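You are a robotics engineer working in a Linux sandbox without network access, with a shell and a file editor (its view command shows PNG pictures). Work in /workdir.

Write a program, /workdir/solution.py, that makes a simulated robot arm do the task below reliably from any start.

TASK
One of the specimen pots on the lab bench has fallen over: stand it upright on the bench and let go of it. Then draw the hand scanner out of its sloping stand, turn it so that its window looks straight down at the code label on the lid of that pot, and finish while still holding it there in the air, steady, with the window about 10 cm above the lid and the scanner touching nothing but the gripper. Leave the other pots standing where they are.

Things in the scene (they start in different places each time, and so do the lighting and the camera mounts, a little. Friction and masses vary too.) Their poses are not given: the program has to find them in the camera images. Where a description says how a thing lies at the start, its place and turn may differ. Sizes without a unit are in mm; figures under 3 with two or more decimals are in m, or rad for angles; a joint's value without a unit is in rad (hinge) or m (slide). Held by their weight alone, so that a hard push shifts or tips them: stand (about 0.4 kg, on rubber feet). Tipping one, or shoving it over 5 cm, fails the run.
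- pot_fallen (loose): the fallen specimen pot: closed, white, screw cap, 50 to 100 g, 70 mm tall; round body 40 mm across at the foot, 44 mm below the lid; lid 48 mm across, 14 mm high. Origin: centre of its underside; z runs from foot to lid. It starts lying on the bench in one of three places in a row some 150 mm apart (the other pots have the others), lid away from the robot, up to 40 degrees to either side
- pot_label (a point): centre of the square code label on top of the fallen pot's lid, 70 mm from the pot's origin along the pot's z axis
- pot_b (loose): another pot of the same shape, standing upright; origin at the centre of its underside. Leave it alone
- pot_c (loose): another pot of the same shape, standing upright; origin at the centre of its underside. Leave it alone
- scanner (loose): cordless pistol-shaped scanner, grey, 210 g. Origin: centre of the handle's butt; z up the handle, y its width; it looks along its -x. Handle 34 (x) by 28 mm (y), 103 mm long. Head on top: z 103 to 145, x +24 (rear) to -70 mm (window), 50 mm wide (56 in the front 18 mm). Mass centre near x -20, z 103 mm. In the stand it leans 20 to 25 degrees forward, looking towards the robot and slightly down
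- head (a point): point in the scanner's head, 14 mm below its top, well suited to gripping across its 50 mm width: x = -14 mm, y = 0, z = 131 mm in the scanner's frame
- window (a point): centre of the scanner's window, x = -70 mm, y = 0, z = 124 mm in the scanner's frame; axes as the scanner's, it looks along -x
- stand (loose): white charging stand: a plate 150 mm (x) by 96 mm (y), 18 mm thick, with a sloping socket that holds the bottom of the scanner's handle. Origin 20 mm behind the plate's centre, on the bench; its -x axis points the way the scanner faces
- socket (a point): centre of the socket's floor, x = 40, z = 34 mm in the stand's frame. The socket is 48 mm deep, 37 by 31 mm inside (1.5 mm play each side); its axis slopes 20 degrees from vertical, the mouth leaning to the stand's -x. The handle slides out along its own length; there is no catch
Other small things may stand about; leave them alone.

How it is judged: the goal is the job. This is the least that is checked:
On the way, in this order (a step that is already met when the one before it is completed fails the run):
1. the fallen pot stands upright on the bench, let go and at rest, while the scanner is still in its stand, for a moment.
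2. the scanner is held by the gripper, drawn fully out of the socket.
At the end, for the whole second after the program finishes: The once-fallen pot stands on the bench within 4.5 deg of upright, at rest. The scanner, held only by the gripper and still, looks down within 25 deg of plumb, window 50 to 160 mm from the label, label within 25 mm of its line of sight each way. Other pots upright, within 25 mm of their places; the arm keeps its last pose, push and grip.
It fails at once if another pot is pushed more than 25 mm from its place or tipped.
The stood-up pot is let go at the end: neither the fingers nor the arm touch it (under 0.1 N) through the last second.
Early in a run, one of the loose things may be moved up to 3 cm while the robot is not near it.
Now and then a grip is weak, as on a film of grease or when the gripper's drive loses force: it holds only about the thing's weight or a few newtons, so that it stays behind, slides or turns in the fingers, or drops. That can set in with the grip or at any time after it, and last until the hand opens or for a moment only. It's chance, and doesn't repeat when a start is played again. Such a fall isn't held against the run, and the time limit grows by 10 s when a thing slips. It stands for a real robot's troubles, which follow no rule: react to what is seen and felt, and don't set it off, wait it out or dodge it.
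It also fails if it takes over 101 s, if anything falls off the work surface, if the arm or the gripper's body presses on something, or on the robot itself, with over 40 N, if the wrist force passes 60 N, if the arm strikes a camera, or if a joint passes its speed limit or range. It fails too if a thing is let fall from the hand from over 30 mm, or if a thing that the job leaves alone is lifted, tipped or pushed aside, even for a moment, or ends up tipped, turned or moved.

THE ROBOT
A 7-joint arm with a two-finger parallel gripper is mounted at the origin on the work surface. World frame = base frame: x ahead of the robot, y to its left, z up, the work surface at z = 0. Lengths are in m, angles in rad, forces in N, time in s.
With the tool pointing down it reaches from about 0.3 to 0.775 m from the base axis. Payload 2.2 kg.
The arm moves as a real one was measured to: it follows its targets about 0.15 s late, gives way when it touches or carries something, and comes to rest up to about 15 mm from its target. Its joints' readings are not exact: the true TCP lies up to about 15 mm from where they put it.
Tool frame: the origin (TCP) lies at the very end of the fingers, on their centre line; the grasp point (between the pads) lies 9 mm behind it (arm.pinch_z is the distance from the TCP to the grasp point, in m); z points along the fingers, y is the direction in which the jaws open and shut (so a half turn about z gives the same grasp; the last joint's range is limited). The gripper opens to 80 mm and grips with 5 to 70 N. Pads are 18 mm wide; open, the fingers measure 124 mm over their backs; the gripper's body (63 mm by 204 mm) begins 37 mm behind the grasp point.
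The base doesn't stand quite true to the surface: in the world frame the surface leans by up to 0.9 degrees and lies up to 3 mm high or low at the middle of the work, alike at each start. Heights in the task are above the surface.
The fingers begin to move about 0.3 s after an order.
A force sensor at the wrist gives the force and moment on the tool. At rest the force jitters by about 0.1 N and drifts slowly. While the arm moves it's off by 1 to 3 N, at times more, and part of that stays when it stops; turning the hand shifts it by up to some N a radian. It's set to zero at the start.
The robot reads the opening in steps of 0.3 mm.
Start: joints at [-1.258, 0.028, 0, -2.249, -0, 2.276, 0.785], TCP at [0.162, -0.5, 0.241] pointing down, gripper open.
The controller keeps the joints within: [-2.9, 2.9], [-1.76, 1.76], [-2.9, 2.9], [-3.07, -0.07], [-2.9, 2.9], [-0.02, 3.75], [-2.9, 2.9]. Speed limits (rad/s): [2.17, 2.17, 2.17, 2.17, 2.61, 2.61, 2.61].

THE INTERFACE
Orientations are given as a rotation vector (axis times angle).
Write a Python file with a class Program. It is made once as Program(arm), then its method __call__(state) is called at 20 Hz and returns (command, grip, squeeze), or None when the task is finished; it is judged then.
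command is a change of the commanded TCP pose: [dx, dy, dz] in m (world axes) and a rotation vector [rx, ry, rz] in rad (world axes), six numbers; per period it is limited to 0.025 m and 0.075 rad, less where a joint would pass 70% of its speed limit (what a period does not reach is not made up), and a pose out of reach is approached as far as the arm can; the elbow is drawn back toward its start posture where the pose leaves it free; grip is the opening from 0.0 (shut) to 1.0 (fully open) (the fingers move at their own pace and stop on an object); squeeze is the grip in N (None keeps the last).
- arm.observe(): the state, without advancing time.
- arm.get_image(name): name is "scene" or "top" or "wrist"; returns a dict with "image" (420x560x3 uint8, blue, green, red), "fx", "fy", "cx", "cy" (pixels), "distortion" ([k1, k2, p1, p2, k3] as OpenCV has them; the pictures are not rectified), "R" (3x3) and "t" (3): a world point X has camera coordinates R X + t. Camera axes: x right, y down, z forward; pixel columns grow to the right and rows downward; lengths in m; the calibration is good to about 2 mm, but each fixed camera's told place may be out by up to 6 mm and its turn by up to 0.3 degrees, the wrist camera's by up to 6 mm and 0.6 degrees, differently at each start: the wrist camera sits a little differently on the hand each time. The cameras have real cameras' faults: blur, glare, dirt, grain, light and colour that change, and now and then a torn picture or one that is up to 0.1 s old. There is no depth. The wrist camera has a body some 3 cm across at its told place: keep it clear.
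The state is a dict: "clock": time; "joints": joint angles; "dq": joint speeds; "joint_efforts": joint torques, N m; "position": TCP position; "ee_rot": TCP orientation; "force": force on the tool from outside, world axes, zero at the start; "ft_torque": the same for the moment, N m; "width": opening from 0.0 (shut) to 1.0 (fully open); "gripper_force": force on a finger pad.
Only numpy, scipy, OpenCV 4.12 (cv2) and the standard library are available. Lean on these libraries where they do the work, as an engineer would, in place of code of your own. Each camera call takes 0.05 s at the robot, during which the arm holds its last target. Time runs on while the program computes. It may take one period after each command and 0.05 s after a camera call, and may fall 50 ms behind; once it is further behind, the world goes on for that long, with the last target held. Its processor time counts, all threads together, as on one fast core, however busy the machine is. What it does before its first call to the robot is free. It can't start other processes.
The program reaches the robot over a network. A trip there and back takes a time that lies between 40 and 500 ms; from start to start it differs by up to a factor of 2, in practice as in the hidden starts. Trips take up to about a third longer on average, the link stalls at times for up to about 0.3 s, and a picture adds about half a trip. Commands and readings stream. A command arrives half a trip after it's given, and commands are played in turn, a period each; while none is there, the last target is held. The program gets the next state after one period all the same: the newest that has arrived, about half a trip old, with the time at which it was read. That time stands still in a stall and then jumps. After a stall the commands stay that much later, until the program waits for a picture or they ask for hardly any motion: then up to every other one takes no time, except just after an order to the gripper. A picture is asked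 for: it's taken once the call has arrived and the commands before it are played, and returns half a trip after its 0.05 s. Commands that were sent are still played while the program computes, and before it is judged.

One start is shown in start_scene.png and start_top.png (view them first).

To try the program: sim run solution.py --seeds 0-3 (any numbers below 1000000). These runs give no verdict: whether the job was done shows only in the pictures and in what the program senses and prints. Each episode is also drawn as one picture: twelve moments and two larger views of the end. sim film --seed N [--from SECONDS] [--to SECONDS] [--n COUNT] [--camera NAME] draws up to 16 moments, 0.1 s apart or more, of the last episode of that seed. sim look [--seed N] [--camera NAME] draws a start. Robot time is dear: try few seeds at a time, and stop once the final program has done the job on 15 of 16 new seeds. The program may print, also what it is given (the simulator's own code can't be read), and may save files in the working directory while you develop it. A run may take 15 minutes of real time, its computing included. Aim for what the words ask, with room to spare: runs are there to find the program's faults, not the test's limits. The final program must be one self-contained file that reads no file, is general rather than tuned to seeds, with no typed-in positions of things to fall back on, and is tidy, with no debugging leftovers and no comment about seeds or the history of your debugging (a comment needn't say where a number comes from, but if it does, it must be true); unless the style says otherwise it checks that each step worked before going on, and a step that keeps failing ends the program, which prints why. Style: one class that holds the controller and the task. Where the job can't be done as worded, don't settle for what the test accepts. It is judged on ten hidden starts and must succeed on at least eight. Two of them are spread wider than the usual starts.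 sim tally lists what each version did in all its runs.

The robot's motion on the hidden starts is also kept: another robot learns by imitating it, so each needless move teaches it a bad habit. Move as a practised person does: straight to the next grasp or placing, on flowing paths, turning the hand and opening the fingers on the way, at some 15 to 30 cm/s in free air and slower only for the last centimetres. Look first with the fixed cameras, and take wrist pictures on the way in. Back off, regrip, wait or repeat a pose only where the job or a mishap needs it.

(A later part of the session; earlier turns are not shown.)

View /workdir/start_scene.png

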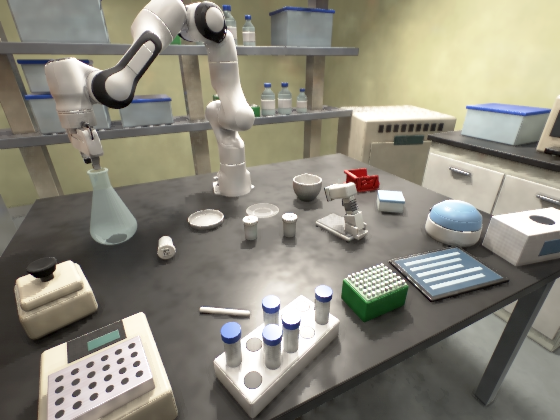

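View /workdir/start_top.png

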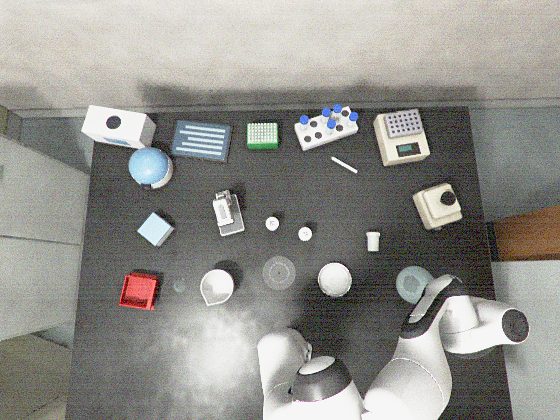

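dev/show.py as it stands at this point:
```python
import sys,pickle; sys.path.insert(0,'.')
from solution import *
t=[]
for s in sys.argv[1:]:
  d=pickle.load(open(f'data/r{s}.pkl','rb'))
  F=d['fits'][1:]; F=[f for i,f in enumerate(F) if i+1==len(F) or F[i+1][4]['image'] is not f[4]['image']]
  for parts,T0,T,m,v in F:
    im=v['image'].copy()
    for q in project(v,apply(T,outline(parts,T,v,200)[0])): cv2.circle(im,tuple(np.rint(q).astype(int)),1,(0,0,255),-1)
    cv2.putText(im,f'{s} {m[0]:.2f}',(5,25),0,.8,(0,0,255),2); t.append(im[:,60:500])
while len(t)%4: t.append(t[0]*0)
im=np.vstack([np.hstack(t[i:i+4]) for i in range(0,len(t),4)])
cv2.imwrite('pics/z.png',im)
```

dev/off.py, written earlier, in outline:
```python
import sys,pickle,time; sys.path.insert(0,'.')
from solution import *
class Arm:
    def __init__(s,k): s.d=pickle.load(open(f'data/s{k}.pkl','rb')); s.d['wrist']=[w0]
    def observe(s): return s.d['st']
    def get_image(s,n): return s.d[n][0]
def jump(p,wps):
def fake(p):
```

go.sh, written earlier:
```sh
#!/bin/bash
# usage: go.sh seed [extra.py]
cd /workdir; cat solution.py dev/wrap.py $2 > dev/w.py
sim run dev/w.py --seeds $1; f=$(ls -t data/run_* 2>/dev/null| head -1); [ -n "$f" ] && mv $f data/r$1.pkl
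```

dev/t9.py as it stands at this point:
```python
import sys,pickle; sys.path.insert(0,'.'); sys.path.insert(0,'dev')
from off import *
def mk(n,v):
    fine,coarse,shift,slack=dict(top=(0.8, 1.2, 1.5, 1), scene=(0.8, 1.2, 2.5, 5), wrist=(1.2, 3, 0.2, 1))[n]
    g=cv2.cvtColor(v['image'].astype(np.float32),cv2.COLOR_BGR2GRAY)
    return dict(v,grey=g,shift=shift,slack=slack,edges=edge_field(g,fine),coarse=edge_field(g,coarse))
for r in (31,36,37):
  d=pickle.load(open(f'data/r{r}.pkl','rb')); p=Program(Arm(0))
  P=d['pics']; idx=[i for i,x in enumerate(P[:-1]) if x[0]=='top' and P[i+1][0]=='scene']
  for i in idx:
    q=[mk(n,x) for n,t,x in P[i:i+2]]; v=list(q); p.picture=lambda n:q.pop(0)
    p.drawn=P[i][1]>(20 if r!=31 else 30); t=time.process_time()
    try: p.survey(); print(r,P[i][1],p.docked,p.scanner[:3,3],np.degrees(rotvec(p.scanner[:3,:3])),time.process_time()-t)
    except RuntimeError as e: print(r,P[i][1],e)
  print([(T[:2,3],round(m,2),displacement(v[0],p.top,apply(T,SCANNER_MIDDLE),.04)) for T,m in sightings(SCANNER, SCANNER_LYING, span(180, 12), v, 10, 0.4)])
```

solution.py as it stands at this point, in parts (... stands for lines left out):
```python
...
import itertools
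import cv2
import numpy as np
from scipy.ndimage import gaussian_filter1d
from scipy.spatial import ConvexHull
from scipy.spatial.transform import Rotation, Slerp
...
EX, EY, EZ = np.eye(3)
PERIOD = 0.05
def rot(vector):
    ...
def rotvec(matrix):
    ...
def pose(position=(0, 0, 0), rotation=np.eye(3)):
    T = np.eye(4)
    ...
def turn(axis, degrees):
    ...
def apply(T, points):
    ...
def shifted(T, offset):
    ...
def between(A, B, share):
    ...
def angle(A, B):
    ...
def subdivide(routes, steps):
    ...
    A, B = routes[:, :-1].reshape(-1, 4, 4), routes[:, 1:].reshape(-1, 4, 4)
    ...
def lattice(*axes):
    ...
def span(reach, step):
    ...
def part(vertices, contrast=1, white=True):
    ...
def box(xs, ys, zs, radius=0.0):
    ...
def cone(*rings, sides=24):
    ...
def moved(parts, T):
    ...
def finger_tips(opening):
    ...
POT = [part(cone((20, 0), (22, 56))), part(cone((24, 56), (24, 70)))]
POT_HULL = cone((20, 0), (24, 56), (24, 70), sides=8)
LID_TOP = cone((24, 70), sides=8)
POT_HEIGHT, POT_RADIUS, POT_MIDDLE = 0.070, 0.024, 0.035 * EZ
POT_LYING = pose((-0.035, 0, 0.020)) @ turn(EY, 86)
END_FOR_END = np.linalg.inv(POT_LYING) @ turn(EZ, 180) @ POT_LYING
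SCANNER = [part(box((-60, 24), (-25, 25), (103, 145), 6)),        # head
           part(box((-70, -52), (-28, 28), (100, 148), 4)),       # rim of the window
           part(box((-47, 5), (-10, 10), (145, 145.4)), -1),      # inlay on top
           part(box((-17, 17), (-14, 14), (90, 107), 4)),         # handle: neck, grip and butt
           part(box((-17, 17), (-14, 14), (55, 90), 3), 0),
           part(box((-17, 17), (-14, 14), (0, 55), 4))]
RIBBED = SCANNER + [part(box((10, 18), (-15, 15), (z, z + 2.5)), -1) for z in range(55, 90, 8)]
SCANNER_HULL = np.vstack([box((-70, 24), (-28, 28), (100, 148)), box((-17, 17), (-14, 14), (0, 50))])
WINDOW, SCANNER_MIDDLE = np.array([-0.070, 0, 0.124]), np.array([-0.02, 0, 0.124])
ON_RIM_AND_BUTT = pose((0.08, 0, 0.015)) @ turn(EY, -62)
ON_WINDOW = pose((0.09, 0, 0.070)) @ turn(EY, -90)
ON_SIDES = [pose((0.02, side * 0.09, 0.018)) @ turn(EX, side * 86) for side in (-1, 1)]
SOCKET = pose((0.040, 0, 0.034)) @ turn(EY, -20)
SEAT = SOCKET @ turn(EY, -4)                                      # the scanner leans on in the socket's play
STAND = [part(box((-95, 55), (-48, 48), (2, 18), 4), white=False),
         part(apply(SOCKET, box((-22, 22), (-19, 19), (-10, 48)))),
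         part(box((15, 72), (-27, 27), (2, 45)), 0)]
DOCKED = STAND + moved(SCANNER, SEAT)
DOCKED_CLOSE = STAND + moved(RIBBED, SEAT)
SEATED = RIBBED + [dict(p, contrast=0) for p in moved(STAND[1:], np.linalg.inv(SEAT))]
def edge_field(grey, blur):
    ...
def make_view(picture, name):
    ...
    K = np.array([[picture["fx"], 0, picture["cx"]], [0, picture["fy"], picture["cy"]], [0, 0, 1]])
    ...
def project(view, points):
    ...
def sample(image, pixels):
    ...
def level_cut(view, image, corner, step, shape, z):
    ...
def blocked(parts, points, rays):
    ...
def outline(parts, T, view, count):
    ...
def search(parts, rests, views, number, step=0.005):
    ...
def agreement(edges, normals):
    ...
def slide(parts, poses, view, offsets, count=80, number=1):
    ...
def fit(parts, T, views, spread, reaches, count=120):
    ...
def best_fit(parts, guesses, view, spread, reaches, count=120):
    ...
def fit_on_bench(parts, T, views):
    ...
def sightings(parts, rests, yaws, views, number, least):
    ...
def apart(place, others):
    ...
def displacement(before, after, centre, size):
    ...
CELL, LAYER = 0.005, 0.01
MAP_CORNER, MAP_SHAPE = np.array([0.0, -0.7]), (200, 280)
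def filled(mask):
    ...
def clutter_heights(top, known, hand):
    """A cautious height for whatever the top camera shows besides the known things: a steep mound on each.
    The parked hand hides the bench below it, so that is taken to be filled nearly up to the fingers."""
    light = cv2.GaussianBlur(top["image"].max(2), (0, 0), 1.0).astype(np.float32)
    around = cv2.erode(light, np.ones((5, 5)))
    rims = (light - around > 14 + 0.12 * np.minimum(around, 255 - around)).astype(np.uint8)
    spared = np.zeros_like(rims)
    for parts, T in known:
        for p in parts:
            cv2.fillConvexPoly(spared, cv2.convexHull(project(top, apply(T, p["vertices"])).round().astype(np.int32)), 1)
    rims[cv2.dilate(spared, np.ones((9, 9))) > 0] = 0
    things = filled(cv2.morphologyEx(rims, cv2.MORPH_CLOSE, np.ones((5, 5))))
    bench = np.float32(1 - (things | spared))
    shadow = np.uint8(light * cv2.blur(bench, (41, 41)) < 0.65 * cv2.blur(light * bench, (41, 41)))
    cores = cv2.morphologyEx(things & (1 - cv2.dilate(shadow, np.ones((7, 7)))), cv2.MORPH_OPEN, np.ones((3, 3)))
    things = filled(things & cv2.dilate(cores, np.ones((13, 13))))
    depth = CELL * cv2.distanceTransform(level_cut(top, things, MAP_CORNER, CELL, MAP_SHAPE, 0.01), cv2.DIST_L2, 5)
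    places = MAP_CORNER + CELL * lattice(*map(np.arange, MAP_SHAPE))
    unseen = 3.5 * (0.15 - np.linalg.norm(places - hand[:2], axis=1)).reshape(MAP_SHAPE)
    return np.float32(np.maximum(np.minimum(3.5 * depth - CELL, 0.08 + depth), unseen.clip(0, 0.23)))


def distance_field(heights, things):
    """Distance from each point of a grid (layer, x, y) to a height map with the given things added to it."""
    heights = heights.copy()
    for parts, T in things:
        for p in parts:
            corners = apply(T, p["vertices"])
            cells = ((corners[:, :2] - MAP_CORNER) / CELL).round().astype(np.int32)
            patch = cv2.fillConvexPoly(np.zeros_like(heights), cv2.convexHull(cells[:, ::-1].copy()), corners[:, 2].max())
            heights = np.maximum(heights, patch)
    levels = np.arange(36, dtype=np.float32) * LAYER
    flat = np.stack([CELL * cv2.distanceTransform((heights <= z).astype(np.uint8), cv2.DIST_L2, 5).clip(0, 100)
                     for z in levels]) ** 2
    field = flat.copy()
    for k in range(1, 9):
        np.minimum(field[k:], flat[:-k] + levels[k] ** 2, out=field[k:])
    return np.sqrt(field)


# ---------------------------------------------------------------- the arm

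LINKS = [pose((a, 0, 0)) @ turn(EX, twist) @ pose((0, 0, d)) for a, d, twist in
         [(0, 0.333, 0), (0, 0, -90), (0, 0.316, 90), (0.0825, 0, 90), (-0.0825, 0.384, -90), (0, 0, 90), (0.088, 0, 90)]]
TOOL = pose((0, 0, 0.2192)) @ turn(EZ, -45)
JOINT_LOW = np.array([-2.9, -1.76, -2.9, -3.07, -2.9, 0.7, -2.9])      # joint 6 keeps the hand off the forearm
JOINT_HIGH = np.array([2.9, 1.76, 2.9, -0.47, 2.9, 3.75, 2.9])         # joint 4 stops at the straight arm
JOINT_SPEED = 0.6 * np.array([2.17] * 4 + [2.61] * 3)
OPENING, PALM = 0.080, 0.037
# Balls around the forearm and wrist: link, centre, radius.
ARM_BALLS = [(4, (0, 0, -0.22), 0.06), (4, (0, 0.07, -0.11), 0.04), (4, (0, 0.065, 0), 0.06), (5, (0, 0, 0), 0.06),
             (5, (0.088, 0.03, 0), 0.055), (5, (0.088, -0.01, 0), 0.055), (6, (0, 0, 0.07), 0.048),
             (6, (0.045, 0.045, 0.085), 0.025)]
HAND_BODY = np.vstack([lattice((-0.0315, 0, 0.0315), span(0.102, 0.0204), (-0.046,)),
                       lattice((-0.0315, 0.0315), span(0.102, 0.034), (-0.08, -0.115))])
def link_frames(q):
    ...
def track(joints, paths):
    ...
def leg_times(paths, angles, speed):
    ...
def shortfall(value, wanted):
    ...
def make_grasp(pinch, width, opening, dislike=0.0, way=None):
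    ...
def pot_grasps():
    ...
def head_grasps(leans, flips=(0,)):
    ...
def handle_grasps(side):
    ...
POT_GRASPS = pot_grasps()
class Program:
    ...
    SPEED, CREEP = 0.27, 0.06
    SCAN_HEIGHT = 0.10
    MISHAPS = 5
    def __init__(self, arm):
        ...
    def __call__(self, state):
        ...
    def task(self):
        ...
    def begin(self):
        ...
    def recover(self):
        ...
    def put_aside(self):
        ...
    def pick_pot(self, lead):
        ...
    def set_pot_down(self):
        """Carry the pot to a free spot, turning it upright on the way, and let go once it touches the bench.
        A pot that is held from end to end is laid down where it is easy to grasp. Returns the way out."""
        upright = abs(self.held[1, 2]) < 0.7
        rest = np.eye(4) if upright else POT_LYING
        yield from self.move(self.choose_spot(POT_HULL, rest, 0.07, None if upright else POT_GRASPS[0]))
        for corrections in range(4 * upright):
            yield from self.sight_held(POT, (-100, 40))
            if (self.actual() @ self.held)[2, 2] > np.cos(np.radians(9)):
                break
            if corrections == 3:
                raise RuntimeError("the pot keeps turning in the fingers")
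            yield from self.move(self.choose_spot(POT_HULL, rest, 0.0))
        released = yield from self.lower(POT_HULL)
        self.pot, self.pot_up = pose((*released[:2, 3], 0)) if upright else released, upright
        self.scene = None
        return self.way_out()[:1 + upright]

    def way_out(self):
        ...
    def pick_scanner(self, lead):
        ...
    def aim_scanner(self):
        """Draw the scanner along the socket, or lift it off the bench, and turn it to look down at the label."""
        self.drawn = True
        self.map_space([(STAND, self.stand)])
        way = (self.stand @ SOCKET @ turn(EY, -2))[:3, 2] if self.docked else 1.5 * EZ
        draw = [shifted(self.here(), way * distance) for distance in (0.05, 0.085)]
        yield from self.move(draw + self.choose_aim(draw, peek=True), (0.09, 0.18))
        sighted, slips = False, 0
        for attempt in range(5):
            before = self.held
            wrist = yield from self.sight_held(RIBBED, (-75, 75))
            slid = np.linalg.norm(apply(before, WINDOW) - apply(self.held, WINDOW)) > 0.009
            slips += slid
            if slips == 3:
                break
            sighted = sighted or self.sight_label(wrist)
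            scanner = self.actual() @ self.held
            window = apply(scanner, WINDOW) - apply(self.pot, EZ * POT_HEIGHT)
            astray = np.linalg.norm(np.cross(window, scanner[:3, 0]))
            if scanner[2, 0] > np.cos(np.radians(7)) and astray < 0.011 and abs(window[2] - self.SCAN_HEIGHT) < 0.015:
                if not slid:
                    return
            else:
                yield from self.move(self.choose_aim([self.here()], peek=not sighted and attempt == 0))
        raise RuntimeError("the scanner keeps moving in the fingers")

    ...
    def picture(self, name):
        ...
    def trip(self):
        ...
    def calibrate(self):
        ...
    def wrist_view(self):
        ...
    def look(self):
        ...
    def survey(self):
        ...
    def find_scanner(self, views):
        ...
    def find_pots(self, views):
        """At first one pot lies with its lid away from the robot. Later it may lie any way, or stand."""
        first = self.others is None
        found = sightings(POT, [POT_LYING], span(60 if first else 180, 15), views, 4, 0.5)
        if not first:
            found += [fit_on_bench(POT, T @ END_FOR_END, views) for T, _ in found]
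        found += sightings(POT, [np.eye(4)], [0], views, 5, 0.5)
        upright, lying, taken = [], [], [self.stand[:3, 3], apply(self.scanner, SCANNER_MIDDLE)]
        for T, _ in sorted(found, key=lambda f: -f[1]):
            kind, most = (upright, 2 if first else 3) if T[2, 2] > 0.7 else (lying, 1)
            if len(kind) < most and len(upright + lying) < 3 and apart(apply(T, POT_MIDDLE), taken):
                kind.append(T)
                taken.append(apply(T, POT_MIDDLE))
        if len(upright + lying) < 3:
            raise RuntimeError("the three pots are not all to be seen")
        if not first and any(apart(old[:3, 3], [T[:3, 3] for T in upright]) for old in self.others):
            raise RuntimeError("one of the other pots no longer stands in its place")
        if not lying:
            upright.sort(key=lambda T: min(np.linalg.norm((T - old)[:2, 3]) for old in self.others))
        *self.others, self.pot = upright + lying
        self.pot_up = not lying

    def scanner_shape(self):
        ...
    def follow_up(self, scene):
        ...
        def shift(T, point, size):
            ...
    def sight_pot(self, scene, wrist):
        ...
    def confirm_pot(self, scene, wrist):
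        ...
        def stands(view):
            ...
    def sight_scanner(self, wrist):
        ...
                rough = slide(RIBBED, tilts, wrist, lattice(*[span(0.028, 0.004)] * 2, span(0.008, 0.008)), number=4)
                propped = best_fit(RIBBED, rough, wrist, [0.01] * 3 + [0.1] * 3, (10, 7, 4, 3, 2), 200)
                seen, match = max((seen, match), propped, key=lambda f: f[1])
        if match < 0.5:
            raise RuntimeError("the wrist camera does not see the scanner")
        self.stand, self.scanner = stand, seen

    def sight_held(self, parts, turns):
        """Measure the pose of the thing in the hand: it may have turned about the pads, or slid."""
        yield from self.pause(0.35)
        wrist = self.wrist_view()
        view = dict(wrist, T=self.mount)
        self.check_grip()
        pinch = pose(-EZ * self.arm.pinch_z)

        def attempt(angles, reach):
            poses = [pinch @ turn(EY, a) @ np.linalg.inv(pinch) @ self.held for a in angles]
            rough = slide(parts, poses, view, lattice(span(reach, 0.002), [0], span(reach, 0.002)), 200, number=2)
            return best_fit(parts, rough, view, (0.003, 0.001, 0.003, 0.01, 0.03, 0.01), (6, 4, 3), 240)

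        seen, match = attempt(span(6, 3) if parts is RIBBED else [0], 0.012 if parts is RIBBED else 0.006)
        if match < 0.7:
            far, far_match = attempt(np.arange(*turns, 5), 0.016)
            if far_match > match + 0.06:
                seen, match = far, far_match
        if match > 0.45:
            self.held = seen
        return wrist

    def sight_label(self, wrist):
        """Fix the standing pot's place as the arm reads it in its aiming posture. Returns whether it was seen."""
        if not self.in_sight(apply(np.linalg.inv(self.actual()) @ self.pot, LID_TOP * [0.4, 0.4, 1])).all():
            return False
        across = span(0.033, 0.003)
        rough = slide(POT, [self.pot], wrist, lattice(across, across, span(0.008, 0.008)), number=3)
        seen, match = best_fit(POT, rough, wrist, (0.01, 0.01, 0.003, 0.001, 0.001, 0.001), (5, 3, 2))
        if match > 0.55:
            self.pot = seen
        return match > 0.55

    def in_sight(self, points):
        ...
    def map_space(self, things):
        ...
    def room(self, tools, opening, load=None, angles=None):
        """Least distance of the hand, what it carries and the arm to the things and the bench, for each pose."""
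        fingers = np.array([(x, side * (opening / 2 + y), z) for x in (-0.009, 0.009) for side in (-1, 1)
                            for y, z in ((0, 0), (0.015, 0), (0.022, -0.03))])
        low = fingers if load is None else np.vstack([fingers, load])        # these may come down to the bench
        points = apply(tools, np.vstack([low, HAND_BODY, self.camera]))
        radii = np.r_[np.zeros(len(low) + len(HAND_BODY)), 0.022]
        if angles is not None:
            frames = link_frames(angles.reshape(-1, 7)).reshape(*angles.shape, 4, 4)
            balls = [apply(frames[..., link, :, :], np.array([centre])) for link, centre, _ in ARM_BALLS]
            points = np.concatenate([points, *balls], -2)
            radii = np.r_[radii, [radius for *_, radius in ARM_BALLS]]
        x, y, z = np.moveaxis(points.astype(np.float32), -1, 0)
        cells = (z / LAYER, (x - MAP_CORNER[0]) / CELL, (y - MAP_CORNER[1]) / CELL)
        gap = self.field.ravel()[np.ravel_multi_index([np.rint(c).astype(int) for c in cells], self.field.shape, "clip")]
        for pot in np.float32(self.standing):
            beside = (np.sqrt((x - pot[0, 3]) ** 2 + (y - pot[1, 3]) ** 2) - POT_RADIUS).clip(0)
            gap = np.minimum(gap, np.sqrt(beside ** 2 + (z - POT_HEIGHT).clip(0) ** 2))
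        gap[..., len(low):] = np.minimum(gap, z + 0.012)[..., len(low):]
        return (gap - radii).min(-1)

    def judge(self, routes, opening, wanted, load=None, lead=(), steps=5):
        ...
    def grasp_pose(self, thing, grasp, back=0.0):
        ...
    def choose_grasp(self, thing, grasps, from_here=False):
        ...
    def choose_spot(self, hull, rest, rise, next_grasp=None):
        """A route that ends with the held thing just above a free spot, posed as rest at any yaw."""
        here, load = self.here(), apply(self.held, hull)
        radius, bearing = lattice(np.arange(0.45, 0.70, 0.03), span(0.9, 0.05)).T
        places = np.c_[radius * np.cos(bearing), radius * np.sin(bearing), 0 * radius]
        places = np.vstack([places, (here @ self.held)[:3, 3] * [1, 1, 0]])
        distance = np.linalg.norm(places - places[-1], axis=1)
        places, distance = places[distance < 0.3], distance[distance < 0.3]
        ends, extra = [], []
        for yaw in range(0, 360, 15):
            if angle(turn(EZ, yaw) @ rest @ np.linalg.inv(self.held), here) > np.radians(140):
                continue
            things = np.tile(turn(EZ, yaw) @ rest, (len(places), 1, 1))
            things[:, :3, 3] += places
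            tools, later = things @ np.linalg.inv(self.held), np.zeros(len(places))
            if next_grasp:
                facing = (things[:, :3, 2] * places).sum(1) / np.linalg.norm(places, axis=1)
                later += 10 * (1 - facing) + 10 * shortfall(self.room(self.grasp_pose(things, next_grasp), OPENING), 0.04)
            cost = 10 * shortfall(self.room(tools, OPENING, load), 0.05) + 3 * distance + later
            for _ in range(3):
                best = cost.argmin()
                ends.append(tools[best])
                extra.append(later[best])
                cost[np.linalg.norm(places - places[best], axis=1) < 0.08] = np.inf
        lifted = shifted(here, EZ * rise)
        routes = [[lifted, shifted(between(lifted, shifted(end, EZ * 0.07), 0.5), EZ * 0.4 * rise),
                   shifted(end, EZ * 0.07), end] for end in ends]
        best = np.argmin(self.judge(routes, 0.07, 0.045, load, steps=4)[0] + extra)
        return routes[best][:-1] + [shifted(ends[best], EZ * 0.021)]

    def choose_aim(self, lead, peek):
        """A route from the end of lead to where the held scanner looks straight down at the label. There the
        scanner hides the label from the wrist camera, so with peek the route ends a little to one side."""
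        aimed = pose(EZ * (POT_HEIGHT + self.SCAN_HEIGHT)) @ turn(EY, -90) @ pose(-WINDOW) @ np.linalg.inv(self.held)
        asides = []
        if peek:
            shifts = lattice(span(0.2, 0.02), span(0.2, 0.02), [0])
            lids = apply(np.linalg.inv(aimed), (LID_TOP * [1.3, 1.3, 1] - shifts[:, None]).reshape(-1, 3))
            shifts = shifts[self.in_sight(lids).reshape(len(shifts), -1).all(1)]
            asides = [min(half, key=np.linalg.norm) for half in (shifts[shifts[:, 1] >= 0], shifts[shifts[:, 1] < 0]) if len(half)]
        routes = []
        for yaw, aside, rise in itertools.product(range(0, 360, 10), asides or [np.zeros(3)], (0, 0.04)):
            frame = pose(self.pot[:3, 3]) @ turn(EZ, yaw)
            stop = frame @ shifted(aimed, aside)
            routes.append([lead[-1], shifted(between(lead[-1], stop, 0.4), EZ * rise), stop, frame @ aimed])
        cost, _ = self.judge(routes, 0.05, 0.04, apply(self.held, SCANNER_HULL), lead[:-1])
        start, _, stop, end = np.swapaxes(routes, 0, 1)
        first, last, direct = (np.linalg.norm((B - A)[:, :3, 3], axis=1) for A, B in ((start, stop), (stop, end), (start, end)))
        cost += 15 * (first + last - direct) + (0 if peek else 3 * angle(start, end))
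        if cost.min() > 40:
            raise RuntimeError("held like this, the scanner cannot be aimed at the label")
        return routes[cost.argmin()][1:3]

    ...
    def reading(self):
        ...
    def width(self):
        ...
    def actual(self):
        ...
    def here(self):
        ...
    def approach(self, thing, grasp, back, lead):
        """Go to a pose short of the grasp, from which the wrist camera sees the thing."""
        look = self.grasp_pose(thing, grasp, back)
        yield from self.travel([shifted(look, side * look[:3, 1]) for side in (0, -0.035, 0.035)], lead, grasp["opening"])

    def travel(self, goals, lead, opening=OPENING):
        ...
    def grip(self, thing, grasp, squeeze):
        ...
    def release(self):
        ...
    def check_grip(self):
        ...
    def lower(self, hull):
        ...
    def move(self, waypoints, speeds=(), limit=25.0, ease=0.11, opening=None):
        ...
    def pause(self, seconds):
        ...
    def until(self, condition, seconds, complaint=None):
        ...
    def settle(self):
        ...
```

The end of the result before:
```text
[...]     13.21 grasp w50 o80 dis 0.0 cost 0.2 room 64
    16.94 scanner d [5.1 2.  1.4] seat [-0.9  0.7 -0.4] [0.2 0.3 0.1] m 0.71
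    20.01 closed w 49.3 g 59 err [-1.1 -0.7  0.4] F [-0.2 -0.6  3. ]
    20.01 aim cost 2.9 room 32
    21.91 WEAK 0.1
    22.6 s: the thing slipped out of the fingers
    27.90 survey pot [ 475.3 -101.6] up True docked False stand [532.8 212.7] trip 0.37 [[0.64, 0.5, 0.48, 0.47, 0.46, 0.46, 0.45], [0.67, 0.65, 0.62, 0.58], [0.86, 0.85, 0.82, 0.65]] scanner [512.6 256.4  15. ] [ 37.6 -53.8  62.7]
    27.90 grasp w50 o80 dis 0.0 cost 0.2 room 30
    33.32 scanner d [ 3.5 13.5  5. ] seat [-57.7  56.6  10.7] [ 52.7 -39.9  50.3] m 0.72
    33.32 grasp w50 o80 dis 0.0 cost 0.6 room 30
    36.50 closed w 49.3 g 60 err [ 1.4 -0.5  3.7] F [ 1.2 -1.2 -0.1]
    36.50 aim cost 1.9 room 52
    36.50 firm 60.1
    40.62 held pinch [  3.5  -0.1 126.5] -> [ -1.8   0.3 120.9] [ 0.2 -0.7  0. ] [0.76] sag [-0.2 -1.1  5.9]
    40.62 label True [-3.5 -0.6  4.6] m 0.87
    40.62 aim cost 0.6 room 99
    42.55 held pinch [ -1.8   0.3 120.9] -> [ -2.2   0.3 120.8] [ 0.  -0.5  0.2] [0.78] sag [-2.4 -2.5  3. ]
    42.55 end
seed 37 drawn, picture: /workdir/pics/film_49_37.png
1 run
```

```bash
cd /workdir && cat > dev/x.py <<'E'
_Q=Program
class Program(_Q):
    done=[]
    def sight_held(s,parts,*a):
        r=yield from _Q.sight_held(s,parts,*a)
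        if len(parts) not in s.done:
            s.done.append(len(parts)); raise RuntimeError('forced')
        return r
E
dev/go.sh 38 dev/x.py
```

```text
seed 38: ran (58.93 s, 2.71 s of it while the program computed)
  peaks (forces smoothed over 0.04 s; joint_speed as a share of its limit): {'wrist_N': 10.15, 'joint_speed': 0.64}
  printed:
    1.05 survey pot [ 554.9 -260.6] up False docked True stand [527.7 195.1] trip 0.38 [[0.84, 0.7], [0.87, 0.6, 0.59, 0.57], [0.89, 0.86, 0.6, 0.59, 0.57]] scanner [566.  183.6  34. ] [ -3.5 -23.8 -16.5]
    1.32 grasp w43 o74 dis 0.8 cost 0.4 room 23
    4.88 pot offset [  1.  -12.7   4.2] m 0.88 moved [ 24.1 -11.6  -0.2]
    4.88 grasp w43 o74 dis 0.8 cost 0.4 room 23
    8.10 closed w 42.0 g 25 err [ 0.7 -0.4  0.1] F [ 0.2  0.1 -0.5]
    8.10 spot [626.9 -54.4] cost 4.5 room 31
    11.68 held pinch [-0.2 -0.  39.9] -> [ 1.8  0.3 38.1] [0.3 1.6 0.5] [0.84] sag [-2.   0.3  3.3]
    11.7 s: forced
    11.68 spot [661.7 -24. ] cost 2.5 room 30
    15.53 lowered; touch z -0.9 tilt 2.0
    20.59 survey pot [655.6 -38.9] up True docked True stand [527.7 195.1] trip 0.40 [[0.84, 0.7], [0.73, 0.72, 0.59, 0.59], [0.89, 0.86, 0.86, 0.6, 0.58]] scanner [566.  183.6  34. ] [ -3.5 -23.8 -16.5]
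    20.59 grasp w50 o80 dis 0.0 cost 1.6 room 64
    25.57 scanner d [ 1.5  1.7 -1.2] seat [-0.9  0.7 -0.2] [0.3 0.2 0. ] m 0.78
    28.70 closed w 49.6 g 39 err [-1.5 -0.6 -0.8] F [0.4 1.2 0.7]
    28.70 aim cost 4.6 room 21
    32.61 held pinch [ -1.3  -0.  124.9] -> [ -2.6   0.2 120.5] [ 0.7  0.7 -0.7] [0.64, 0.64] sag [5.6 0.1 4.2]
    32.6 s: forced
    32.61 spot [548.2  16.2] cost 0.9 room 53
    36.69 lowered; touch z 0.3 tilt 61.6
    41.58 survey pot [655.3 -38.9] up True docked False stand [531.8 198.6] trip 0.40 [[0.85, 0.55, 0.53, 0.51, 0.51, 0.47], [0.73, 0.72, 0.59, 0.58], [0.89, 0.86, 0.86, 0.64, 0.54]] scanner [637.1  64.6  14.9] [ 17.2 -60.3  28.6]
    41.58 grasp w50 o80 dis 0.0 cost 0.3 room 50
    46.06 scanner d [ 3.1  6.4 -1.9] seat [ 81.  -93.5 -62.6] [ 33.8 -35.8  33.8] m 0.85
    46.06 grasp w50 o80 dis 0.0 cost 0.5 room 48
    49.24 closed w 49.3 g 60 err [ 3.7 -0.1  0.6] F [ 0.1  0.1 -0.3]
    49.24 aim cost 1.2 room 87
    52.59 held pinch [  2.    0.1 122.7] -> [  0.2   0.4 121.9] [ 0.7  0.7 -0.5] [0.66, 0.66] sag [2.2 2.4 5.8]
    52.59 label True [ 3.3  9.  -0.9] m 0.76
    52.59 aim cost 0.5 room 98
    54.59 held pinch [  0.2   0.4 121.9] -> [  7.4   1.5 125.3] [ 0.7  2.5 -0.2] [0.68, 0.68] sag [ 2.3 -1.   5.4]
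    54.59 aim cost 0.1 room 91
    56.25 held pinch [  7.4   1.5 125.3] -> [  6.3   1.8 124.7] [ 0.3 -0.3  0. ] [0.68, 0.68] sag [-2.2 -0.9  5.2]
    56.25 end
seed 38 drawn, picture: /workdir/pics/film_50_38.png
1 run
```

```bash
cd /workdir && python dev/show.py 38
```

View /workdir/pics/z.png

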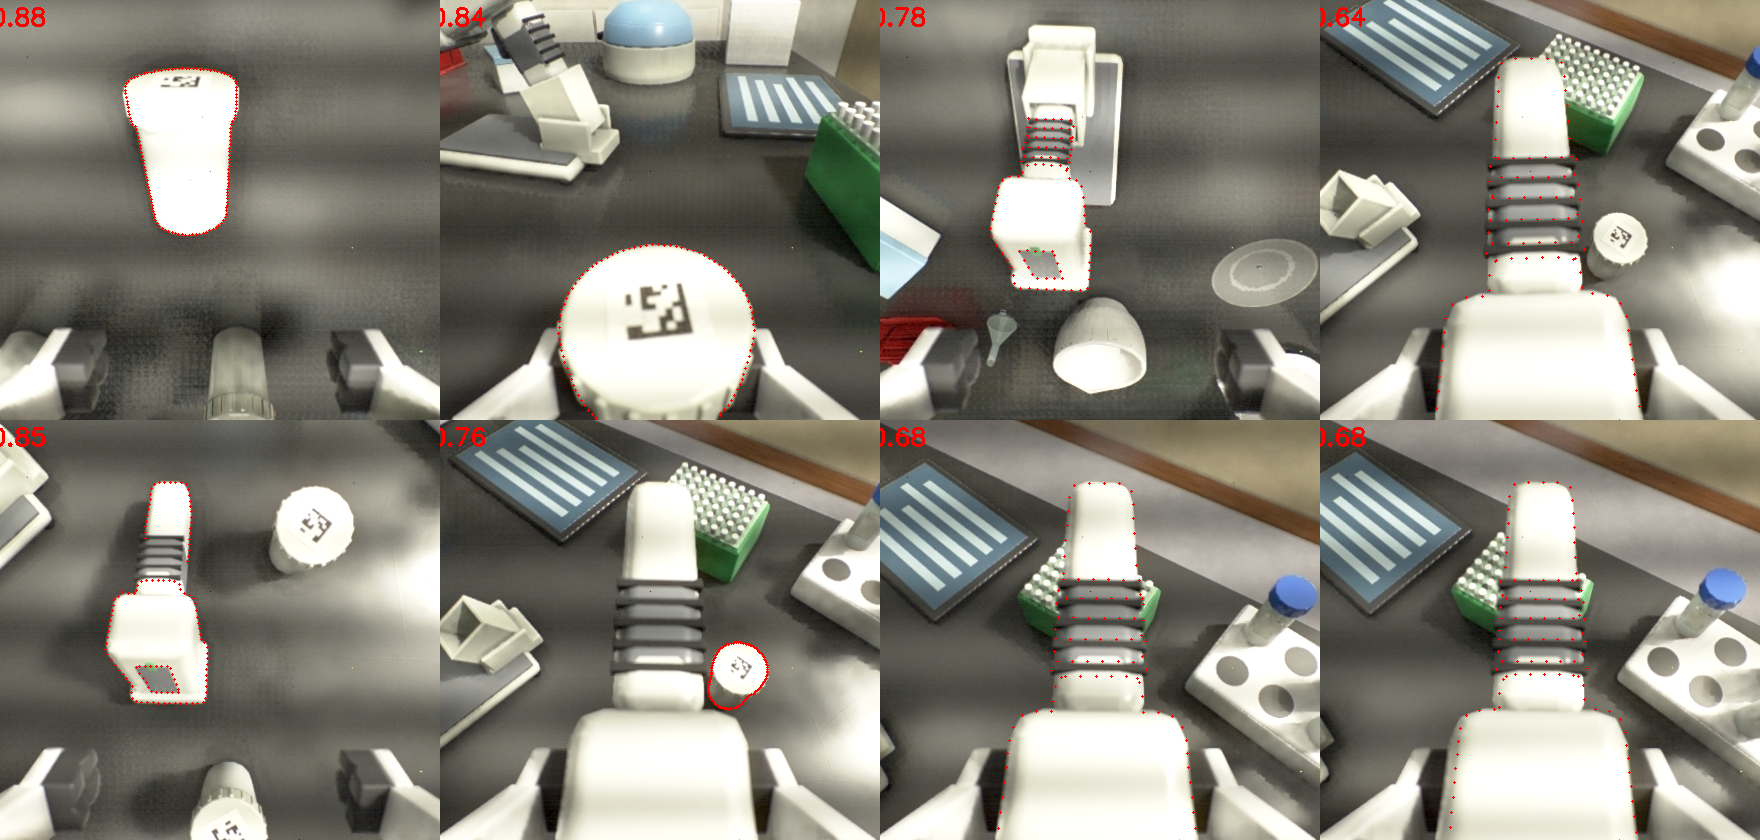

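```bash
cd /workdir && cat > dev/t11.py <<'E'
import sys,pickle,time,glob; sys.path.insert(0,'.'); sys.path.insert(0,'dev')
from off import *
np.set_printoptions(precision=1)
def mk(n,v):
    fine,coarse,shift,slack=dict(top=(0.8, 1.2, 1.5, 1), scene=(0.8, 1.2, 2.5, 5), wrist=(1.2, 3, 0.2, 1))[n]
    g=cv2.cvtColor(v['image'].astype(np.float32),cv2.COLOR_BGR2GRAY)
    return dict(v,grey=g,shift=shift,slack=slack,edges=edge_field(g,fine),coarse=edge_field(g,coarse))
pin=lambda T:apply(np.linalg.inv(T),[0,0,-.009])*1e3
for r in (19,30,32,33,34,35,37,38):
  d=pickle.load(open(f'data/r{r}.pkl','rb')); prev=None; last=None
  for parts,T0,T,m,v in d['fits']:
    if len(parts)!=len(RIBBED) or np.linalg.norm(T[:3,3])>.2: prev=None if len(parts)>len(POT) else prev; continue
    if last is not None and np.array_equal(last,v['image']): continue
    last=v['image']; w=mk('wrist',v)
    if prev is None:
        lean=np.degrees(np.arctan2(-T[2,0],-T[2,2])); prev=np.linalg.inv(pose((0,0,.125))@turn(EY,40)@turn(EX,180)@pose((0,0,.0088)))
    A,ma=best_fit(RIBBED,[prev],w,(0.003, 0.001, 0.003, 0.01, 0.03, 0.01), (6, 4, 3), 240)
    print(r,'search',pin(T),'%.3f'%m[0],' stay',pin(A),'%.3f'%ma,'window diff',(apply(A,WINDOW)-apply(T,WINDOW))*1e3)
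    prev=T if m[0]>ma+.04 else A
E
python dev/t11.py
```

```text
19 search [  6.4  -0.2 131.9] 0.638  stay [  5.    0.1 130.2] 0.583 window diff [ 0.   0.3 -2.2]
19 search [  8.4  -0.3 132.8] 0.698  stay [  6.7  -0.2 132. ] 0.722 window diff [ 0.   0.1 -2.4]
30 search [ -1.6   0.2 122.2] 0.730  stay [ -1.1   0.3 122.9] 0.747 window diff [-0.1  1.   0.6]
30 search [ -1.6   0.2 122.1] 0.719  stay [ -1.5   0.4 122.2] 0.730 window diff [-0.   0.9  0. ]
32 search [ -1.9  -0.  122.2] 0.752  stay [ -1.7  -0.  122.8] 0.738 window diff [-0.1  0.1  0.1]
32 search [ -1.8  -0.  122.1] 0.740  stay [ -1.8  -0.  122.2] 0.747 window diff [-0.1  0.2 -0. ]
33 search [ 12.3  -0.1 124.9] 0.648  stay [ -0.8  -0.  125.4] 0.408 window diff [  7.2   1.4 -11.6]
33 search [ 17.6  -0.  127.8] 0.661  stay [ 12.7  -0.1 125.1] 0.688 window diff [ 0.9  0.2 -6.1]
34 search [  2.8   0.6 123.1] 0.653  stay [ -2.7  -0.2 121.7] 0.592 window diff [ 0.  -0.6 -8.4]
34 search [  1.6   0.7 122.6] 0.691  stay [  1.6   0.7 122.6] 0.704 window diff [-0.  0.  0.]
35 search [ -3.5   0.  123.2] 0.673  stay [ -3.3   0.3 123.3] 0.680 window diff [-0.2  2.   0.1]
35 search [ -3.3   0.  123.3] 0.708  stay [ -3.5   0.3 123. ] 0.698 window diff [ 0.1  1.7 -0.2]
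37 search [ -1.8   0.3 120.9] 0.759  stay [ -2.    0.1 122.6] 0.669 window diff [ 0.7 -1.3  0.5]
37 search [ -2.2   0.3 120.8] 0.777  stay [ -2.4   0.3 120.6] 0.775 window diff [ 0.  -0.  -0.3]
38 search [ -2.6   0.2 120.5] 0.645  stay [ -1.8   0.3 122.2] 0.555 window diff [-0.4  0.7  0.6]
38 search [  0.2   0.4 121.9] 0.664  stay [  0.2   0.3 123.5] 0.570 window diff [ 0.7 -0.1  0.7]
38 search [  7.4   1.5 125.3] 0.677  stay [  0.2   0.4 121.9] 0.666 window diff [ 0.9 -0.8 -9.8]
38 search [  6.3   1.8 124.7] 0.684  stay [  0.2   0.4 121.9] 0.671 window diff [ 0.8 -0.9 -8.3]
```

```bash
cd /workdir && python - <<'E'
s=open('solution.py').read()
def rep(a,b):
    global s
    assert s.count(a)==1,a
    s=s.replace(a,b)
a=s.index("    def sight_held(self"); b=s.index("    def sight_label(self")
s=s[:a]+'''    def sight_held(self, parts, near, far):
        """Measure the pose of the thing in the hand: it may have turned about the pads, or slid. near and far are
        the turns and the shift to search; a new pose has to match clearly better than the one before."""
        yield from self.pause(0.35)
        wrist = self.wrist_view()
        self.check_grip()
        view, pinch = dict(wrist, T=self.mount), pose(-EZ * self.arm.pinch_z)
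        settings = (0.003, 0.001, 0.003, 0.01, 0.03, 0.01), (6, 4, 3), 240
        seen, match = best_fit(parts, [self.held], view, *settings)
        for (angles, reach), gain in ((near, 0.04), (far, 0.06)):
            poses = [pinch @ turn(EY, a) @ np.linalg.inv(pinch) @ self.held for a in angles]
            rough = slide(parts, poses, view, lattice(span(reach, 0.002), [0], span(reach, 0.002)), 200, number=2)
            other, other_match = best_fit(parts, rough, view, *settings)
            if other_match > match + gain:
                seen, match = other, other_match
            if match > 0.7:
                break
        if match > 0.45:
            self.held = seen
        return wrist

'''+s[b:]
rep("self.sight_held(POT, (-100, 40))","self.sight_held(POT, ([0], 0.006), (range(-100, 40, 5), 0.016))")
rep("self.sight_held(RIBBED, (-75, 75))","self.sight_held(RIBBED, (span(6, 3), 0.012), (span(75, 5), 0.016))")
rep('''        for attempt in range(5):
''','''        for attempt in range(6):
''')
rep('''apply(self.held, WINDOW)) > 0.009
            slips += slid
            if slips == 3:''','''apply(self.held, WINDOW)) > 0.004
            slips += slid
            if slips == 4:''')
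# long lines
rep('''            cv2.fillConvexPoly(spared, cv2.convexHull(project(top, apply(T, p["vertices"])).round().astype(np.int32)), 1)
''','''            pixels = project(top, apply(T, p["vertices"])).round().astype(np.int32)
            cv2.fillConvexPoly(spared, cv2.convexHull(pixels), 1)
''')
rep('''            cells = ((corners[:, :2] - MAP_CORNER) / CELL).round().astype(np.int32)
            patch = cv2.fillConvexPoly(np.zeros_like(heights), cv2.convexHull(cells[:, ::-1].copy()), corners[:, 2].max())
            heights = np.maximum(heights, patch)
''','''            cells = ((corners[:, :2] - MAP_CORNER) / CELL).round().astype(np.int32)
            footprint = cv2.convexHull(cells[:, ::-1].copy())
            heights = np.maximum(heights, cv2.fillConvexPoly(np.zeros_like(heights), footprint, corners[:, 2].max()))
''')
rep('''         [(0, 0.333, 0), (0, 0, -90), (0, 0.316, 90), (0.0825, 0, 90), (-0.0825, 0.384, -90), (0, 0, 90), (0.088, 0, 90)]]''',
'''         [(0, 0.333, 0), (0, 0, -90), (0, 0.316, 90), (0.0825, 0, 90), (-0.0825, 0.384, -90), (0, 0, 90),
          (0.088, 0, 90)]]''')
rep('''        cells = (z / LAYER, (x - MAP_CORNER[0]) / CELL, (y - MAP_CORNER[1]) / CELL)
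        gap = self.field.ravel()[np.ravel_multi_index([np.rint(c).astype(int) for c in cells], self.field.shape, "clip")]
''','''        cells = [np.rint(c).astype(int) for c in (z / LAYER, (x - MAP_CORNER[0]) / CELL, (y - MAP_CORNER[1]) / CELL)]
        gap = self.field.ravel()[np.ravel_multi_index(cells, self.field.shape, "clip")]
''')
rep('''                later += 10 * (1 - facing) + 10 * shortfall(self.room(self.grasp_pose(things, next_grasp), OPENING), 0.04)
''','''                room = self.room(self.grasp_pose(things, next_grasp), OPENING)
                later += 10 * (1 - facing) + 10 * shortfall(room, 0.04)
''')
rep('''            asides = [min(half, key=np.linalg.norm) for half in (shifts[shifts[:, 1] >= 0], shifts[shifts[:, 1] < 0]) if len(half)]
''','''            sides = shifts[shifts[:, 1] >= 0], shifts[shifts[:, 1] < 0]
            asides = [min(side, key=np.linalg.norm) for side in sides if len(side)]
''')
rep('''        first, last, direct = (np.linalg.norm((B - A)[:, :3, 3], axis=1) for A, B in ((start, stop), (stop, end), (start, end)))
''','''        first, last, direct = (np.linalg.norm(leg[:, :3, 3], axis=1) for leg in (stop - start, end - stop, end - start))
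''')
rep('''        yield from self.travel([shifted(look, side * look[:3, 1]) for side in (0, -0.035, 0.035)], lead, grasp["opening"])
''','''        goals = [shifted(look, side * look[:3, 1]) for side in (0, -0.035, 0.035)]
        yield from self.travel(goals, lead, grasp["opening"])
''')
open('solution.py','w').write(s)
E
awk 'length>120{print FNR": "$0}' solution.py; sed -n '485,530p;985,1010p' solution.py
```

```text
1021:             yield from self.until(lambda: self.width() < self.gripped + 0.005, 3.0, "the fingers stop short of the thing")

class Program:
    """The controller and the task. Steps are generators that yield once per period; a step that goes wrong
    raises RuntimeError with the reason. Places are kept in the fixed cameras' frame."""

    SPEED, CREEP = 0.27, 0.06
    SCAN_HEIGHT = 0.10
    MISHAPS = 5

    def __init__(self, arm):
        self.arm = arm
        self.state = arm.observe()
        self.target = self.reading()        # the pose commanded so far
        self.parking = shifted(self.target, 0.06 * EZ)
        self.opening, self.squeeze = OPENING, 20.0
        self.sag = np.zeros(3)              # the commanded place minus where the arm comes to rest
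        self.offset = np.zeros(3)           # the arm's reading of a place minus the fixed cameras'
        self.trips = []                     # how long the camera calls took
        self.told_mount = self.mount = self.camera = self.view_angles = None
        self.pot = self.scanner = self.stand = self.others = self.dock_match = None
        self.pot_up, self.docked, self.drawn = False, True, False
        self.top = self.scene = self.clutter = self.field = self.mapped = None
        self.caution = 1
        self.standing = []                  # the upright pots to keep clear of
        self.held = self.gripped = None     # the held thing's pose in the hand, and the width it was gripped at
        self.grasped_at = None
        self.mishaps = 0
        self.steps = self.task()

    def __call__(self, state):
        self.state, before = state, self.target
        try:
            next(self.steps)
        except StopIteration:
            return None
        change = np.r_[(self.target - before)[:3, 3], rotvec(self.target[:3, :3] @ before[:3, :3].T)]
        return change, self.opening / OPENING, self.squeeze

    # ------------------------------------------------------------ the task

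    def task(self):
        start = self.begin
        while self.mishaps <= self.MISHAPS:
            try:
                yield from start()
                lead = []
        return shifted(self.target, -self.sag - self.offset)

    def approach(self, thing, grasp, back, lead):
        """Go to a pose short of the grasp, from which the wrist camera sees the thing."""
        look = self.grasp_pose(thing, grasp, back)
        goals = [shifted(look, side * look[:3, 1]) for side in (0, -0.035, 0.035)]
        yield from self.travel(goals, lead, grasp["opening"])

    def travel(self, goals, lead, opening=OPENING):
        """Go by way of lead, or after rising a little, to one of the goals, on an arc as low as is safe."""
        lead = lead or [shifted(self.here(), EZ * 0.05)]
        routes = [[shifted(between(lead[-1], goal, share), EZ * rise * arch)
                   for share, arch in ((0, 0), (0.2, 0.7), (0.5, 1), (0.8, 0.7), (1, 0))]
                  for goal in goals for rise in (0, 0.04, 0.08, 0.13)]
        cost, _ = self.judge(routes, OPENING, 0.05, lead=lead[:-1], steps=3)
        yield from self.move(lead + routes[cost.argmin()][1:], [0.2], opening=opening)

    def grip(self, thing, grasp, squeeze):
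        """Slide the open fingers around the thing, trim off what the arm falls short, and close them."""
        route = [self.grasp_pose(thing, grasp, back) for back in (0.06, 0.018, 0)]
        self.opening, free = grasp["opening"], self.state["force"]
        yield from self.move(route, (0.2, 0.15, self.CREEP), limit=10.0)
        for trims in itertools.count():
            yield from self.settle()
            short = (route[-1] - self.actual())[:3, 3]
            gap, touching = np.linalg.norm(short), np.linalg.norm(self.state["force"] - free) > 5
```

```bash
cd /workdir && python - <<'E'
s=open('solution.py').read()
def rep(a,b):
    global s
    assert s.count(a)==1,a
    s=s.replace(a,b)
rep('''self.gripped + 0.005, 3.0, "the fingers stop short of the thing")''','''self.gripped + 0.005, 3.0, "the fingers are blocked")''')
rep("span(60 if first else 180, 15)","span(75 if first else 180, 15)")
rep('''            if scanner[2, 0] > np.cos(np.radians(7)) and astray < 0.011 and abs(window[2] - self.SCAN_HEIGHT) < 0.015:
                if not slid:
                    return
            else:
                yield from self.move(self.choose_aim([self.here()], peek=not sighted and attempt == 0))
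''','''            tilt = np.degrees(np.arccos(min(scanner[2, 0], 1)))
            if tilt > 7 or astray > 0.011 or abs(window[2] - self.SCAN_HEIGHT) > 0.015:
                yield from self.move(self.choose_aim([self.here()], peek=not sighted and attempt == 0))
            elif not slid:
                print(f"Done: the window is {1000 * window[2]:.0f} mm above the lid, {tilt:.0f} degrees from plumb, "
                      f"and aims within {1000 * astray:.0f} mm of the label.")
                return
''')
rep('''        self.told_mount = self.mount = self.camera = self.view_angles = None
        self.pot = self.scanner = self.stand = self.others = self.dock_match = None
        self.pot_up, self.docked, self.drawn = False, True, False
        self.top = self.scene = self.clutter = self.field = self.mapped = None
        self.caution = 1
''','''        self.told_mount = self.mount = self.camera = self.view_angles = None        # of the wrist camera
        self.pot = self.scanner = self.stand = self.others = None                   # poses of the things
        self.pot_up, self.docked, self.drawn = False, True, False
        self.top = self.scene = self.dock_match = None                              # earlier views, to compare with
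        self.clutter = self.field = self.mapped = None                              # the map of free space
        self.caution = 1                    # the share of the clutter's guessed heights that is reckoned with
''')
open('solution.py','w').write(s)
E
cat > dev/t9.py <<'E'
import sys; sys.path.insert(0,'.'); sys.path.insert(0,'dev')
from off import *
for k in range(24):
    p=Program(Arm(k)); p.calibrate(); p.survey()
    print(k,p.pot[:2,3],'yaw %.0f'%np.degrees(np.arctan2(p.pot[1,2],p.pot[0,2])),p.stand[:2,3],'yaw %.0f'%np.degrees(np.arctan2(p.stand[1,0],p.stand[0,0])))
E
python dev/t9.py; awk 'length>120{print FNR": "$0}' solution.py
python - <<'E'
import ast,re
src=open('/workdir/solution.py').read(); t=ast.parse(src)
names=[n.name for n in ast.walk(t) if isinstance(n,ast.FunctionDef)]+[n.id for n in ast.walk(t) if isinstance(n,ast.Name) and isinstance(n.ctx,ast.Store)]+[n.attr for n in ast.walk(t) if isinstance(n,ast.Attribute) and isinstance(n.ctx,ast.Store)]
print([n for n in set(names) if len(re.findall(r'\b'+n+r'\b',src))<2])
E
```

```text
0 [0.5  0.12] yaw -39 [0.47 0.26] yaw 5
1 [ 0.39 -0.24] yaw 37 [0.56 0.33] yaw -17
2 [ 0.53 -0.2 ] yaw -31 [0.56 0.18] yaw 4
3 [ 0.52 -0.43] yaw 20 [0.57 0.31] yaw -6
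4 [ 0.51 -0.22] yaw -52 [0.6 0.3] yaw 45
5 [0.43 0.1 ] yaw -7 [0.65 0.26] yaw 0
6 [0.47 0.05] yaw -5 [0.63 0.29] yaw -7
7 [0.58 0.07] yaw -34 [0.58 0.23] yaw 6
8 [ 0.46 -0.14] yaw 32 [0.54 0.3 ] yaw -16
9 [0.58 0.07] yaw 18 [0.66 0.31] yaw 12
10 [0.5  0.01] yaw -25 [0.58 0.39] yaw 18
11 [ 0.56 -0.11] yaw -35 [0.47 0.15] yaw 30
12 [0.62 0.11] yaw -5 [0.53 0.38] yaw 34
13 [0.47 0.05] yaw -3 [0.56 0.33] yaw 14
14 [ 0.43 -0.28] yaw 35 [0.59 0.17] yaw -10
15 [ 0.48 -0.25] yaw -33 [0.58 0.16] yaw -9
16 [ 0.45 -0.09] yaw 0 [0.59 0.36] yaw -0
17 [ 0.42 -0.2 ] yaw -34 [0.62 0.33] yaw 8
18 [ 0.54 -0.09] yaw -39 [0.61 0.29] yaw 0
19 [ 0.36 -0.41] yaw -32 [0.54 0.34] yaw 29
20 [ 0.39 -0.18] yaw 3 [0.62 0.12] yaw 30
21 [0.62 0.04] yaw -34 [0.47 0.36] yaw 22
22 [0.6  0.04] yaw 13 [0.53 0.29] yaw 16
23 [ 0.51 -0.08] yaw -11 [0.6 0.2] yaw -2
['__init__', '__call__']
```

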